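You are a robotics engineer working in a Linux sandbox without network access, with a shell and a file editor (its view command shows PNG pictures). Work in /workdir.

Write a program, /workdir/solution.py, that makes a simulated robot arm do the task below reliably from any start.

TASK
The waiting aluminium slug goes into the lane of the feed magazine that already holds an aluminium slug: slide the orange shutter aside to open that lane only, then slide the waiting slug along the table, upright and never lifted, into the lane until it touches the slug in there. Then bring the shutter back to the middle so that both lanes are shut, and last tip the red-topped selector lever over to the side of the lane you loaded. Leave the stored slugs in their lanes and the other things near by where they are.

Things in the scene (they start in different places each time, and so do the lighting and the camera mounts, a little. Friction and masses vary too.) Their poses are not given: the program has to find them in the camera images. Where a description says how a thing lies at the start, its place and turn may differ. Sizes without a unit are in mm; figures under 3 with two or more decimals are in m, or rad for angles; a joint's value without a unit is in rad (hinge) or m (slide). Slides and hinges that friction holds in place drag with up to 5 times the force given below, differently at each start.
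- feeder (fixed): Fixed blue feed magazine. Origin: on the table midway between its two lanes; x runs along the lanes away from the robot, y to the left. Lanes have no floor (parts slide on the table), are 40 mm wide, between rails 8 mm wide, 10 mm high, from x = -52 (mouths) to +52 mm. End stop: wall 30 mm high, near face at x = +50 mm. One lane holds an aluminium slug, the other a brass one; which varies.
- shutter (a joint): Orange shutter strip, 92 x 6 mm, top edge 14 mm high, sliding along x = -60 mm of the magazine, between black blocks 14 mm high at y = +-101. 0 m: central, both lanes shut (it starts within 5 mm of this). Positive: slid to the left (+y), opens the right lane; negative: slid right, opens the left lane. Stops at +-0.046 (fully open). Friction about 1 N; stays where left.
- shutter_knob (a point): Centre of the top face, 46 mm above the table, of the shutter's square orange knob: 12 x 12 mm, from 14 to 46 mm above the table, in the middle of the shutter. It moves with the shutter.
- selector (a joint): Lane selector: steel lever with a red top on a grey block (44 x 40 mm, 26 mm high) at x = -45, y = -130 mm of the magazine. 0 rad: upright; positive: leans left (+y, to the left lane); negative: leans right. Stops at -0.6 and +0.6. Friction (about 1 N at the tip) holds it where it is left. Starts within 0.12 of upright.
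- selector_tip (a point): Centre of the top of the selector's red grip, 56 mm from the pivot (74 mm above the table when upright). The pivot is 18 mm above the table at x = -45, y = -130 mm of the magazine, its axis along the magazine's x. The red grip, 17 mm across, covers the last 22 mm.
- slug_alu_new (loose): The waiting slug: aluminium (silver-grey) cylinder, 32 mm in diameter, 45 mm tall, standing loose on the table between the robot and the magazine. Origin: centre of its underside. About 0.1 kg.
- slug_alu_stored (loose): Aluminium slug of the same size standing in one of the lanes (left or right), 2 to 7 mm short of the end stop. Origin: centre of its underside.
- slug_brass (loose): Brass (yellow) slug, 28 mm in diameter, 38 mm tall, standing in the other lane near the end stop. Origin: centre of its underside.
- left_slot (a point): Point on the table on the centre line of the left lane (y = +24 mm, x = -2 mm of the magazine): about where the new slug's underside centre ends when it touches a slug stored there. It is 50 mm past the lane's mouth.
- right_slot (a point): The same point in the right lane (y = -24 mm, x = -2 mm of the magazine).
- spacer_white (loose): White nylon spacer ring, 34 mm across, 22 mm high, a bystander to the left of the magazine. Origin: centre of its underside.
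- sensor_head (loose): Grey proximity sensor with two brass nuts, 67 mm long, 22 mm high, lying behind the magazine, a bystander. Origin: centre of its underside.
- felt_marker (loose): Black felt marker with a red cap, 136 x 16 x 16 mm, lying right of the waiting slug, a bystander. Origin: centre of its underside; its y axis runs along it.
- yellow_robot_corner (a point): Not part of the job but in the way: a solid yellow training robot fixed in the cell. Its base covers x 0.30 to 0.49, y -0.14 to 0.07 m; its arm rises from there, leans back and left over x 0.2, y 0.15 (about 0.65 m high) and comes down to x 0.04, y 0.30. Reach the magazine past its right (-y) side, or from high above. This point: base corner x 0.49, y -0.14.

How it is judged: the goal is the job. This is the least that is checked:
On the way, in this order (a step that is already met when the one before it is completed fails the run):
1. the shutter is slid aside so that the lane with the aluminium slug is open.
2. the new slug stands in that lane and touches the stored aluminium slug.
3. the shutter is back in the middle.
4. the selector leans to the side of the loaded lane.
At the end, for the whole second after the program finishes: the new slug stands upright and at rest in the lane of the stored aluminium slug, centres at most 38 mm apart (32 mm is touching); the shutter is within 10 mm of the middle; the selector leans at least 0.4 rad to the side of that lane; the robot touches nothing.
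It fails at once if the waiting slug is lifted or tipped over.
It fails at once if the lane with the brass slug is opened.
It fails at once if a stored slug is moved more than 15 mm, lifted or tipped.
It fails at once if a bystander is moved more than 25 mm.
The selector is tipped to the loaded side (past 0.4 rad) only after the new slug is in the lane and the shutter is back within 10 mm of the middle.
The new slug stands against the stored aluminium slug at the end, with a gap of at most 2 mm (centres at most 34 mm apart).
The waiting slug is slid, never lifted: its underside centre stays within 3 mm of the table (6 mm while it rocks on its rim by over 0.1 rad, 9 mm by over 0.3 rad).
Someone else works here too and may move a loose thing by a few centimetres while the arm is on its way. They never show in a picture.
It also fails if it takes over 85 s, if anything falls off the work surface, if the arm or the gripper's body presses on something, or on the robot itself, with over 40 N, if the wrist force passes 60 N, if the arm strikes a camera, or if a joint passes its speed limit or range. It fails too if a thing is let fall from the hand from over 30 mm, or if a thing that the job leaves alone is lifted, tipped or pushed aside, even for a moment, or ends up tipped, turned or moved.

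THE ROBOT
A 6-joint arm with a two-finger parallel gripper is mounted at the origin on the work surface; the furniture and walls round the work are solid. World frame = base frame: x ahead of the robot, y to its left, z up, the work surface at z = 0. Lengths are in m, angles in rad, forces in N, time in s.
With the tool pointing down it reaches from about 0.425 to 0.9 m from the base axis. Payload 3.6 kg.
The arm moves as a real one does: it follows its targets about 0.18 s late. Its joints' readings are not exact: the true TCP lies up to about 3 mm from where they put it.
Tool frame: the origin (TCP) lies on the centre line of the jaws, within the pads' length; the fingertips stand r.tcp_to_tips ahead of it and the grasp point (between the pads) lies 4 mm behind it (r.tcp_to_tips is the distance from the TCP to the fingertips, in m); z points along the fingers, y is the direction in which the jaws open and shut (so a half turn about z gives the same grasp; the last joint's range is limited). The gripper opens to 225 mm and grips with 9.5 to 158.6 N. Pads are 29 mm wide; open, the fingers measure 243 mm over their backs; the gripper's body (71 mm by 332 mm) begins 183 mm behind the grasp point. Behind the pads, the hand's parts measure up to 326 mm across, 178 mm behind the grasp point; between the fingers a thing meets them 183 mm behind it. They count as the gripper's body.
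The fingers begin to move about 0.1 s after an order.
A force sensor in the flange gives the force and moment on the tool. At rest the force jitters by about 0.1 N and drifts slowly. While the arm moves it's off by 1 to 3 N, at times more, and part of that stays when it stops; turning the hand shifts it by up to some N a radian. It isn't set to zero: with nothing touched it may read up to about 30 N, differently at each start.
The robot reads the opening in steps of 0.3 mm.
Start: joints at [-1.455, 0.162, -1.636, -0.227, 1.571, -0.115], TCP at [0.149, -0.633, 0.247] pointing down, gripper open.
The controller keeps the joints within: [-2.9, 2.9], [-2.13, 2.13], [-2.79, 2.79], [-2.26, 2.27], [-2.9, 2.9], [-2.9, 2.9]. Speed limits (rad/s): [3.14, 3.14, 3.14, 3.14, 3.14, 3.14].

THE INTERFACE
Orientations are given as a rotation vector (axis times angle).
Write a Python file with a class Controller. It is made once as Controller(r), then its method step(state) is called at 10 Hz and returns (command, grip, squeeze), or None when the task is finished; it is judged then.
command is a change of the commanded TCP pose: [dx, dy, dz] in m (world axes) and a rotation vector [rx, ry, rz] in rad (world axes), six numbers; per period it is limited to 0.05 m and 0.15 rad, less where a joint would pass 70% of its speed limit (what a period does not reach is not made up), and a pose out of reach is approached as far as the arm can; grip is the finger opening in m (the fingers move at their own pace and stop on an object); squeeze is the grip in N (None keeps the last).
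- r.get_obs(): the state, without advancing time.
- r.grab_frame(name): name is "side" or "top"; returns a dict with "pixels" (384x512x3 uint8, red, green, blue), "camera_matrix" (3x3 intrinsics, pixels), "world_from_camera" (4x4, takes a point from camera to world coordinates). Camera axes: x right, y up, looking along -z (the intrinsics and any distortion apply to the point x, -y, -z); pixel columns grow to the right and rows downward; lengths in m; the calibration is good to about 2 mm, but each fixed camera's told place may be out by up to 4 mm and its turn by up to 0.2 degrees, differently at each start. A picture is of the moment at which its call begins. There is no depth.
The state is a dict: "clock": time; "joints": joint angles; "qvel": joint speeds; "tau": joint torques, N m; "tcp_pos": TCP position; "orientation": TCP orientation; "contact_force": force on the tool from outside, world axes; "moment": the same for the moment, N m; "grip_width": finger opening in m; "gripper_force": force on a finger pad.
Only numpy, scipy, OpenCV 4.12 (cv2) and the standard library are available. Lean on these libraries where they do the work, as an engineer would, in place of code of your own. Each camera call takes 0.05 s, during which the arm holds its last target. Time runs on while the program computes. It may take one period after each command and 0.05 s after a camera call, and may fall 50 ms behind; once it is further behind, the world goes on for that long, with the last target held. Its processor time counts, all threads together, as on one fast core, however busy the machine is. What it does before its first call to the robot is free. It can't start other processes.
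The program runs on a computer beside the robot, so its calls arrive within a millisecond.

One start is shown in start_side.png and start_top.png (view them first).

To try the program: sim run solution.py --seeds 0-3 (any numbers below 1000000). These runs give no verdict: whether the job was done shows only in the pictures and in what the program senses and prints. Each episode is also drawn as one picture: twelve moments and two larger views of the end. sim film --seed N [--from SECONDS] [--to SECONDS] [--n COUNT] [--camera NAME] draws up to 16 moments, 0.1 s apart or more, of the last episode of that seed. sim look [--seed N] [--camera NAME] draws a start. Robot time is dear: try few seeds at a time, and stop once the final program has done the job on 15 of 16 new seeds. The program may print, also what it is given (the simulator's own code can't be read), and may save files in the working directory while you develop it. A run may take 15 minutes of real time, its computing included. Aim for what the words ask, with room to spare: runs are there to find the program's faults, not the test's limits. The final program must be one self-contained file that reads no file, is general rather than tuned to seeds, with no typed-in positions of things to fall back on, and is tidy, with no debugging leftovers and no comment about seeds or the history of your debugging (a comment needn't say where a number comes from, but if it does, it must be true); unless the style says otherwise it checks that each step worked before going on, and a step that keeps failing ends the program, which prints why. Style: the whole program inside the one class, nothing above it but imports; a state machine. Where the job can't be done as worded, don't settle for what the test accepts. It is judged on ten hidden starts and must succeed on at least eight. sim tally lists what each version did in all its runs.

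View /workdir/start_side.png

View /workdir/start_top.png

```bash
cd /workdir; ls -la; sim --help; sim run --help; sim look --help; sim film --help; python3 -V; nproc
```

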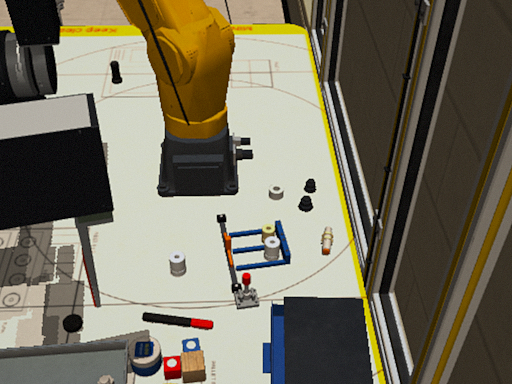

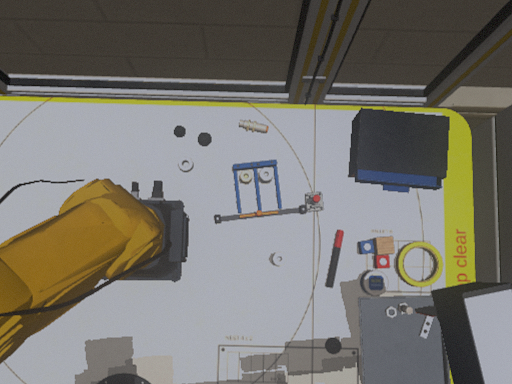

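```text
total 640
drwxr-xr-x  3 agent agent   4096 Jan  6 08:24 .
drwxr-xr-x 23 root  root    4096 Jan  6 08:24 ..
drwxr-xr-x  2 agent agent   4096 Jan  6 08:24 pics
-rw-r--r--  1 agent agent 339439 Jan  1  1970 start_side.png
-rw-r--r--  1 agent agent 299299 Jan  1  1970 start_top.png
usage: sim [-h] {run,look,film,tally} ...

positional arguments:
  {run,look,film,tally}

options:
  -h, --help            show this help message and exit
usage: sim run [-h] [--seeds SEEDS] [--film] program

positional arguments:
  program

options:
  -h, --help     show this help message and exit
  --seeds SEEDS
  --film
usage: sim look [-h] [--seed SEED] [--camera CAMERA]

options:
  -h, --help       show this help message and exit
  --seed SEED
  --camera CAMERA
usage: sim film [-h] [--seed SEED] [--from START] [--to STOP] [--n N]
                [--camera CAMERA]

options:
  -h, --help       show this help message and exit
  --seed SEED
  --from START
  --to STOP
  --n N
  --camera CAMERA
Python 3.13.15
4
```

```bash
cd /workdir; mkdir -p data; cat > probe.py <<'E'
import numpy as np, pickle, time, os
class Controller:
    def __init__(s,r):
        s.r=r
        o=r.get_obs(); print(o); print([a for a in dir(r) if not a.startswith('_')], r.tcp_to_tips)
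        F={n:[r.grab_frame(n) for i in range(4)] for n in('side','top')}
        for n in F:
            print({k:v for k,v in F[n][0].items() if k!='pixels'})
        k=len(os.listdir('data'))
        pickle.dump(F,open(f'data/f{k}.pkl','wb'))
    def step(s,st): return None
E
sim run probe.py --seeds 0-1; ls data pics; sim tally
```

```text
seed 0: ran (1.7 s)
  peaks (forces smoothed over 0.04 s; joint_speed as a share of its limit): {'wrist_N': 0.29, 'joint_speed': 0.0}
  printed:
    {'clock': 0.0, 'joints': array([-1.45532194,  0.16183059, -1.63625292, -0.2264165 ,  1.57079933,
           -0.11535615]), 'qvel': array([ 1.08835454e-03, -3.19749574e-04, -2.71268239e-03, -1.36617383e-03,
           -1.48464565e-03,  4.81697218e-05]), 'tau': array([ 3.02118290e-03, -5.96360772e+01,  4.59365448e+01, -1.10734881e+01,
            3.77532445e-03,  2.43053374e-03]), 'tcp_pos': array([ 0.14865876, -0.63251952,  0.24606282]), 'orientation': array([-2.46199742e+00,  1.95045919e+00,  9.63618977e-04]), 'contact_force': array([  6.84553913,  13.23291419, -22.16996511]), 'moment': array([ 0.46589925, -0.0206603 ,  0.13307071]), 'gripper_force': 0.0, 'grip_width': 0.224924}
    ['Unreachable', 'get_obs', 'grab_frame', 'tcp_to_tips'] 0.008
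    {'camera_matrix': array([[641.1710772 ,   0.        , 254.05303365],
           [  0.        , 641.1710772 , 205.98907302],
           [  0.        ,   0.        ,   1.        ]]), 'world_from_camera': array([[ 0.99789847,  0.05530613, -0.03376215,  0.46049614],
           [-0.06279006,  0.69668094, -0.71462793, -1.20615729],
           [-0.01600186,  0.71524604,  0.69868951,  0.98781412],
           [ 0.        ,  0.        ,  0.        ,  1.        ]])}
    {'camera_matrix': array([[584.09103401,   0.        , 252.18440286],
           [  0.        , 584.09103401, 190.97819835],
           [  0.        ,   0.        ,   1.        ]]), 'world_from_camera': array([[ 0.00403813,  0.9873745 , -0.15835177,  0.31485402],
           [-0.99998914,  0.00435592,  0.00165983, -0.24414095],
           [ 0.00232864,  0.15834335,  0.98738137,  1.37094351],
           [ 0.        ,  0.        ,  0.        ,  1.        ]])}
seed 1: ran (1.7 s)
  peaks (forces smoothed over 0.04 s; joint_speed as a share of its limit): {'wrist_N': 0.29, 'joint_speed': 0.0}
  printed:
    {'clock': 0.0, 'joints': array([-1.45529576,  0.16185458, -1.63628943, -0.22644255,  1.57080673,
           -0.11528691]), 'qvel': array([-8.00856260e-05,  5.03919257e-04, -2.46347425e-03, -7.33274368e-04,
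            1.76675862e-03,  1.52247289e-03]), 'tau': array([ 4.37643411e-03, -5.96442724e+01,  4.59396380e+01, -1.10725600e+01,
            1.06813830e-02,  5.75052854e-03]), 'tcp_pos': array([ 0.14867723, -0.63250774,  0.24603257]), 'orientation': array([-2.46193225e+00,  1.95049385e+00,  9.93694800e-04]), 'contact_force': array([  1.99153836, -12.56128746,  -5.71536738]), 'moment': array([ 0.04600285, -0.00700708,  0.05327505]), 'gripper_force': 0.0, 'grip_width': 0.224924}
    ['Unreachable', 'get_obs', 'grab_frame', 'tcp_to_tips'] 0.008
    {'camera_matrix': array([[641.1710772 ,   0.        , 254.05303365],
           [  0.        , 641.1710772 , 205.98907302],
           [  0.        ,   0.        ,   1.        ]]), 'world_from_camera': array([[ 0.9992696 ,  0.0321652 , -0.02063145,  0.47802265],
           [-0.03746463,  0.71828527, -0.69473928, -1.20095778],
           [-0.00752716,  0.6950048 ,  0.7189657 ,  1.01077633],
           [ 0.        ,  0.        ,  0.        ,  1.        ]])}
    {'camera_matrix': array([[584.09103401,   0.        , 252.18440286],
           [  0.        , 584.09103401, 190.97819835],
           [  0.        ,   0.        ,   1.        ]]), 'world_from_camera': array([[-0.01922445,  0.99081483, -0.13385217,  0.3171038 ],
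           [-0.99980061, -0.01832792,  0.00792695, -0.25558651],
           [ 0.00540091,  0.13397787,  0.99096961,  1.36804775],
           [ 0.        ,  0.        ,  0.        ,  1.        ]])}
2 run
data:
f0.pkl
f1.pkl

pics:
version 1, probe.py: 2 runs, on seeds 0-1; peak wrist force 0 N, highest fall 0 mm, largest shift of a thing to be left alone 0 mm
The program as it stands hasn't run.
```

```bash
cd /workdir; sim look --seed 2; sim look --seed 2 --camera top;  ls -la pics; python3 -c "
import pickle,cv2,numpy as np
for k in (0,1):
    F=pickle.load(open(f'data/f{k}.pkl','rb'))
    t=np.mean([f['pixels'] for f in F['top']],0).astype('uint8')[100:320,170:390,::-1]
    s=np.mean([f['pixels'] for f in F['side']],0).astype('uint8')[140:360,130:350,::-1]
    cv2.imwrite(f'z{k}.png',cv2.resize(np.hstack([t,s]),None,fx=4,fy=4,interpolation=cv2.INTER_CUBIC))
"
```

View /workdir/z0.png

View /workdir/z1.png

```text
picture: /workdir/pics/look_1.png
picture: /workdir/pics/look_2.png
total 648
drwxr-xr-x 2 agent agent   4096 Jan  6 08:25 .
drwxr-xr-x 4 agent agent   4096 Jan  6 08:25 ..
-rw-r--r-- 1 agent agent 338001 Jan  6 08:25 look_1.png
-rw-r--r-- 1 agent agent 311590 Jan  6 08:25 look_2.png
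```

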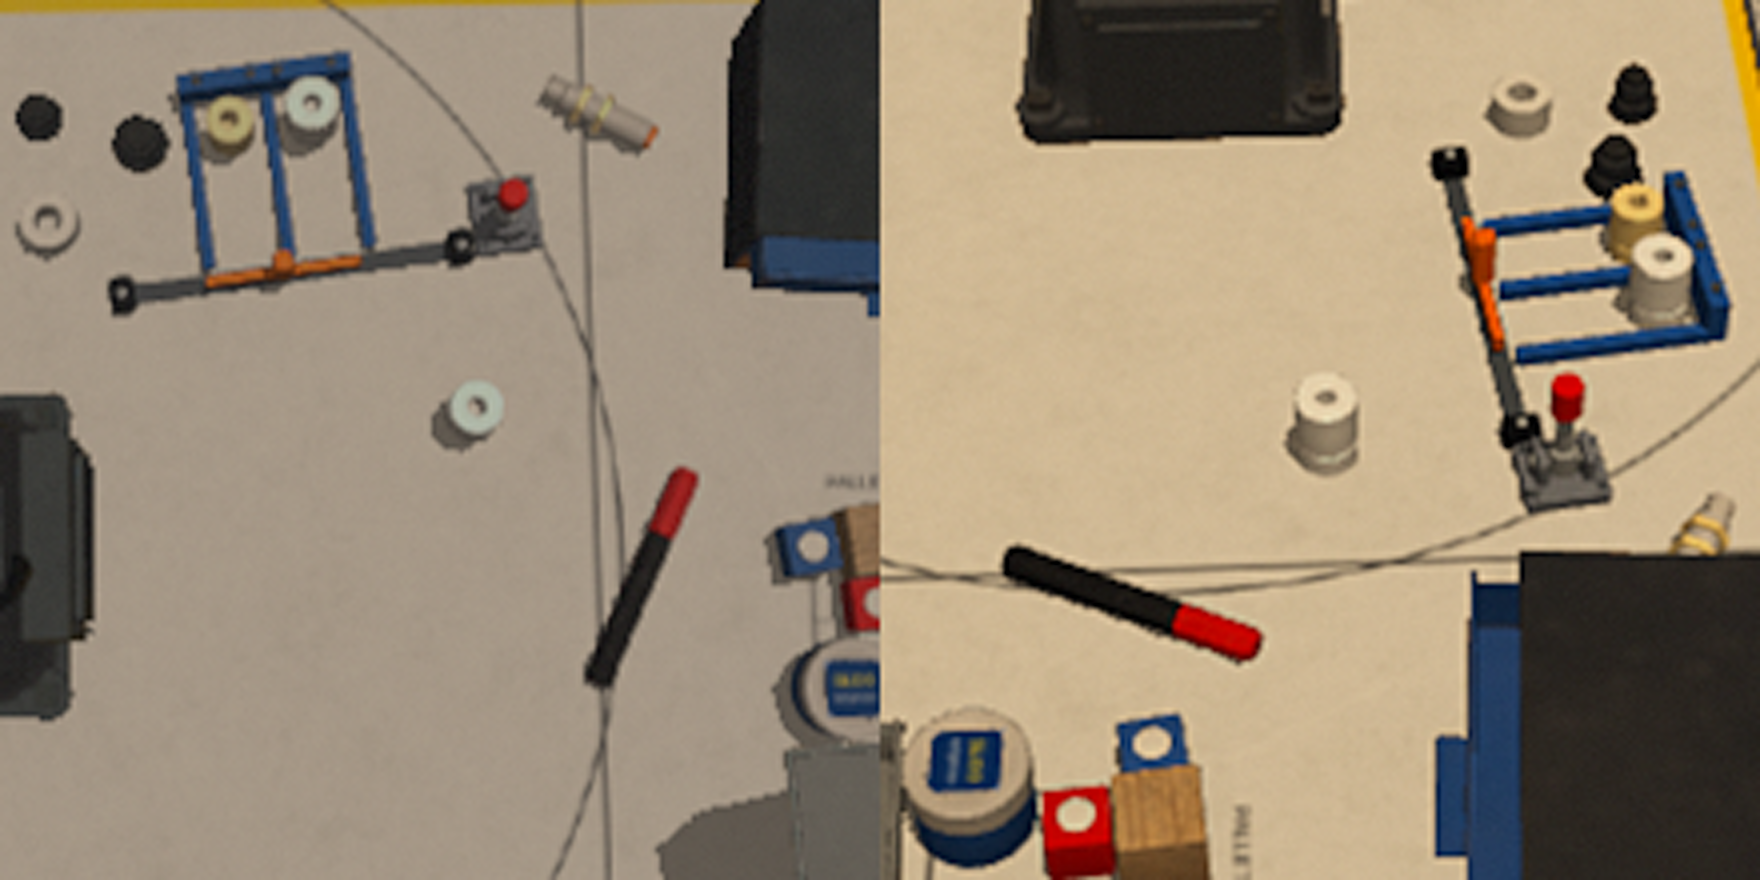

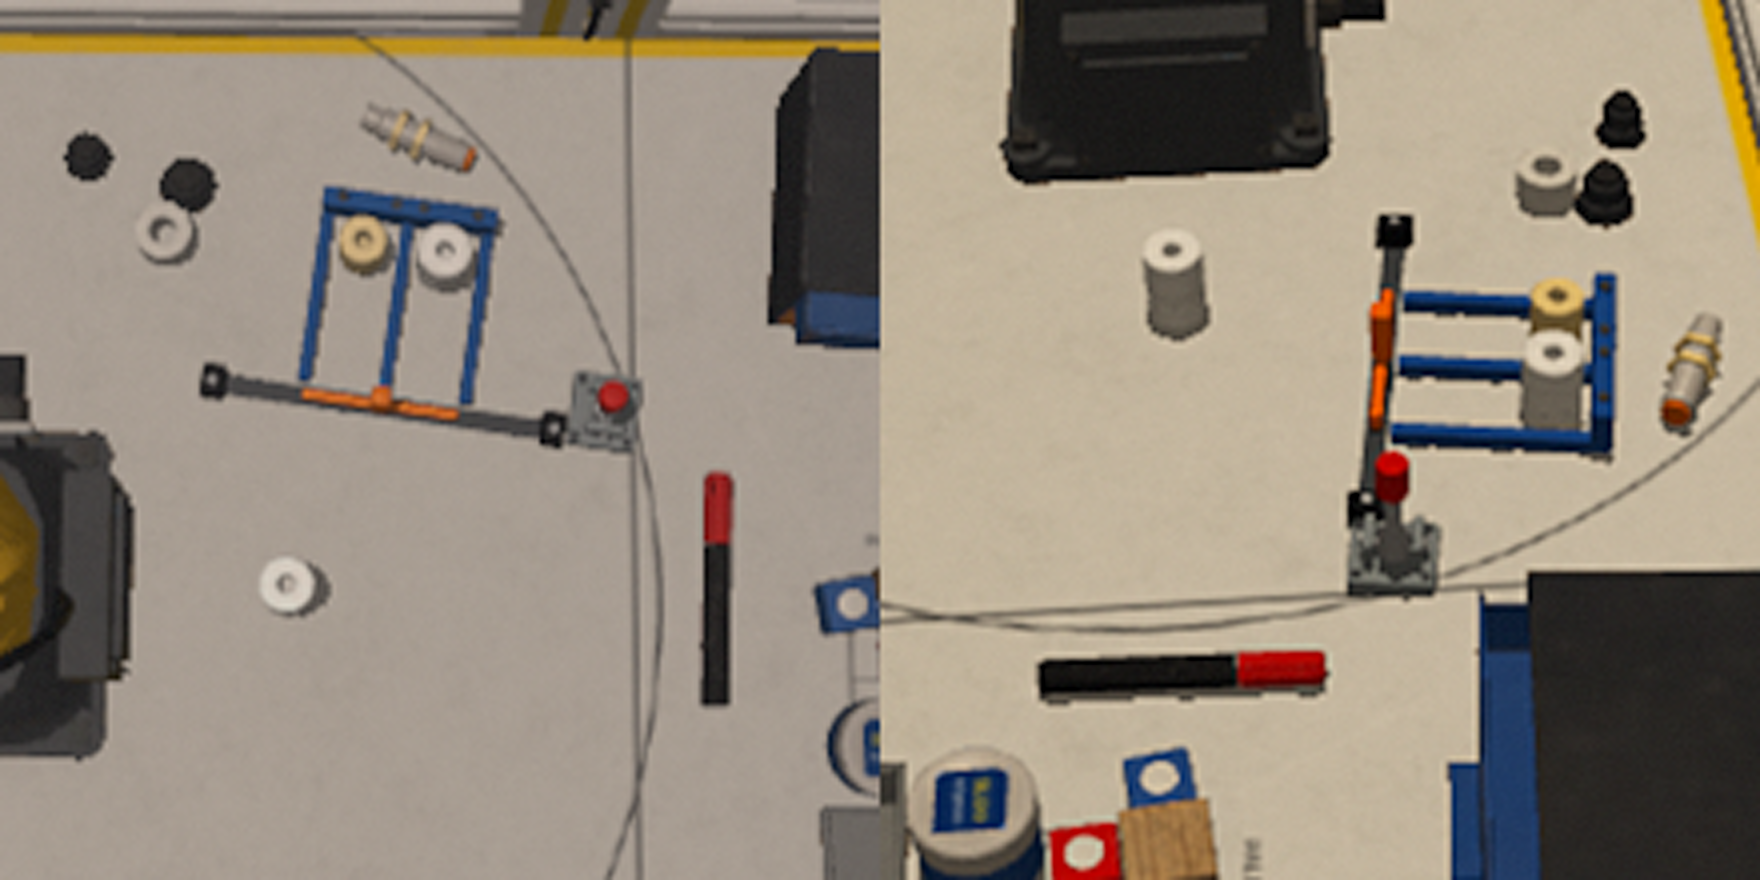

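```bash
cd /workdir; sim look --seed 2 --camera foo; sed -i 's/o=r.get_obs.*//; s/print({k.*/pass/' probe.py; sed -i "s/k=len(os.listdir('data'))/k=len(os.listdir('data')); print(k)/" probe.py; sim run probe.py --seeds 2-13 | grep -v peaks | tr '\n' ' '; ls pics; python3 -c "
import pickle,cv2,numpy as np
T=[];S=[]
for k in range(2,14):
    F=pickle.load(open(f'data/f{k}.pkl','rb'))
    T.append(F['top'][0]['pixels'][90:330,160:400,::-1]);S.append(F['side'][0]['pixels'][140:380,110:350,::-1])
for n,L in (('T',T),('S',S)):
    cv2.imwrite(n+'.png',cv2.resize(np.vstack([np.hstack(L[i*4:i*4+4]) for i in range(3)]),None,fx=2,fy=2,interpolation=cv2.INTER_CUBIC))
"
```

View /workdir/T.png

View /workdir/S.png

```text
seed 2: ran (1.7 s)   printed:     2 seed 3: ran (1.7 s)   printed:     3 seed 4: ran (1.7 s)   printed:     4 seed 5: ran (1.7 s)   printed:     5 seed 6: ran (1.7 s)   printed:     6 seed 7: ran (1.7 s)   printed:     7 seed 8: ran (1.7 s)   printed:     9 seed 9: ran (1.7 s)   printed:     8 seed 10: ran (1.7 s)   printed:     10 seed 11: ran (1.7 s)   printed:     11 seed 12: ran (1.7 s)   printed:     12 seed 13: ran (1.7 s)   printed:     13 12 run look_1.png
look_2.png
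refused: cameras: side, top
```

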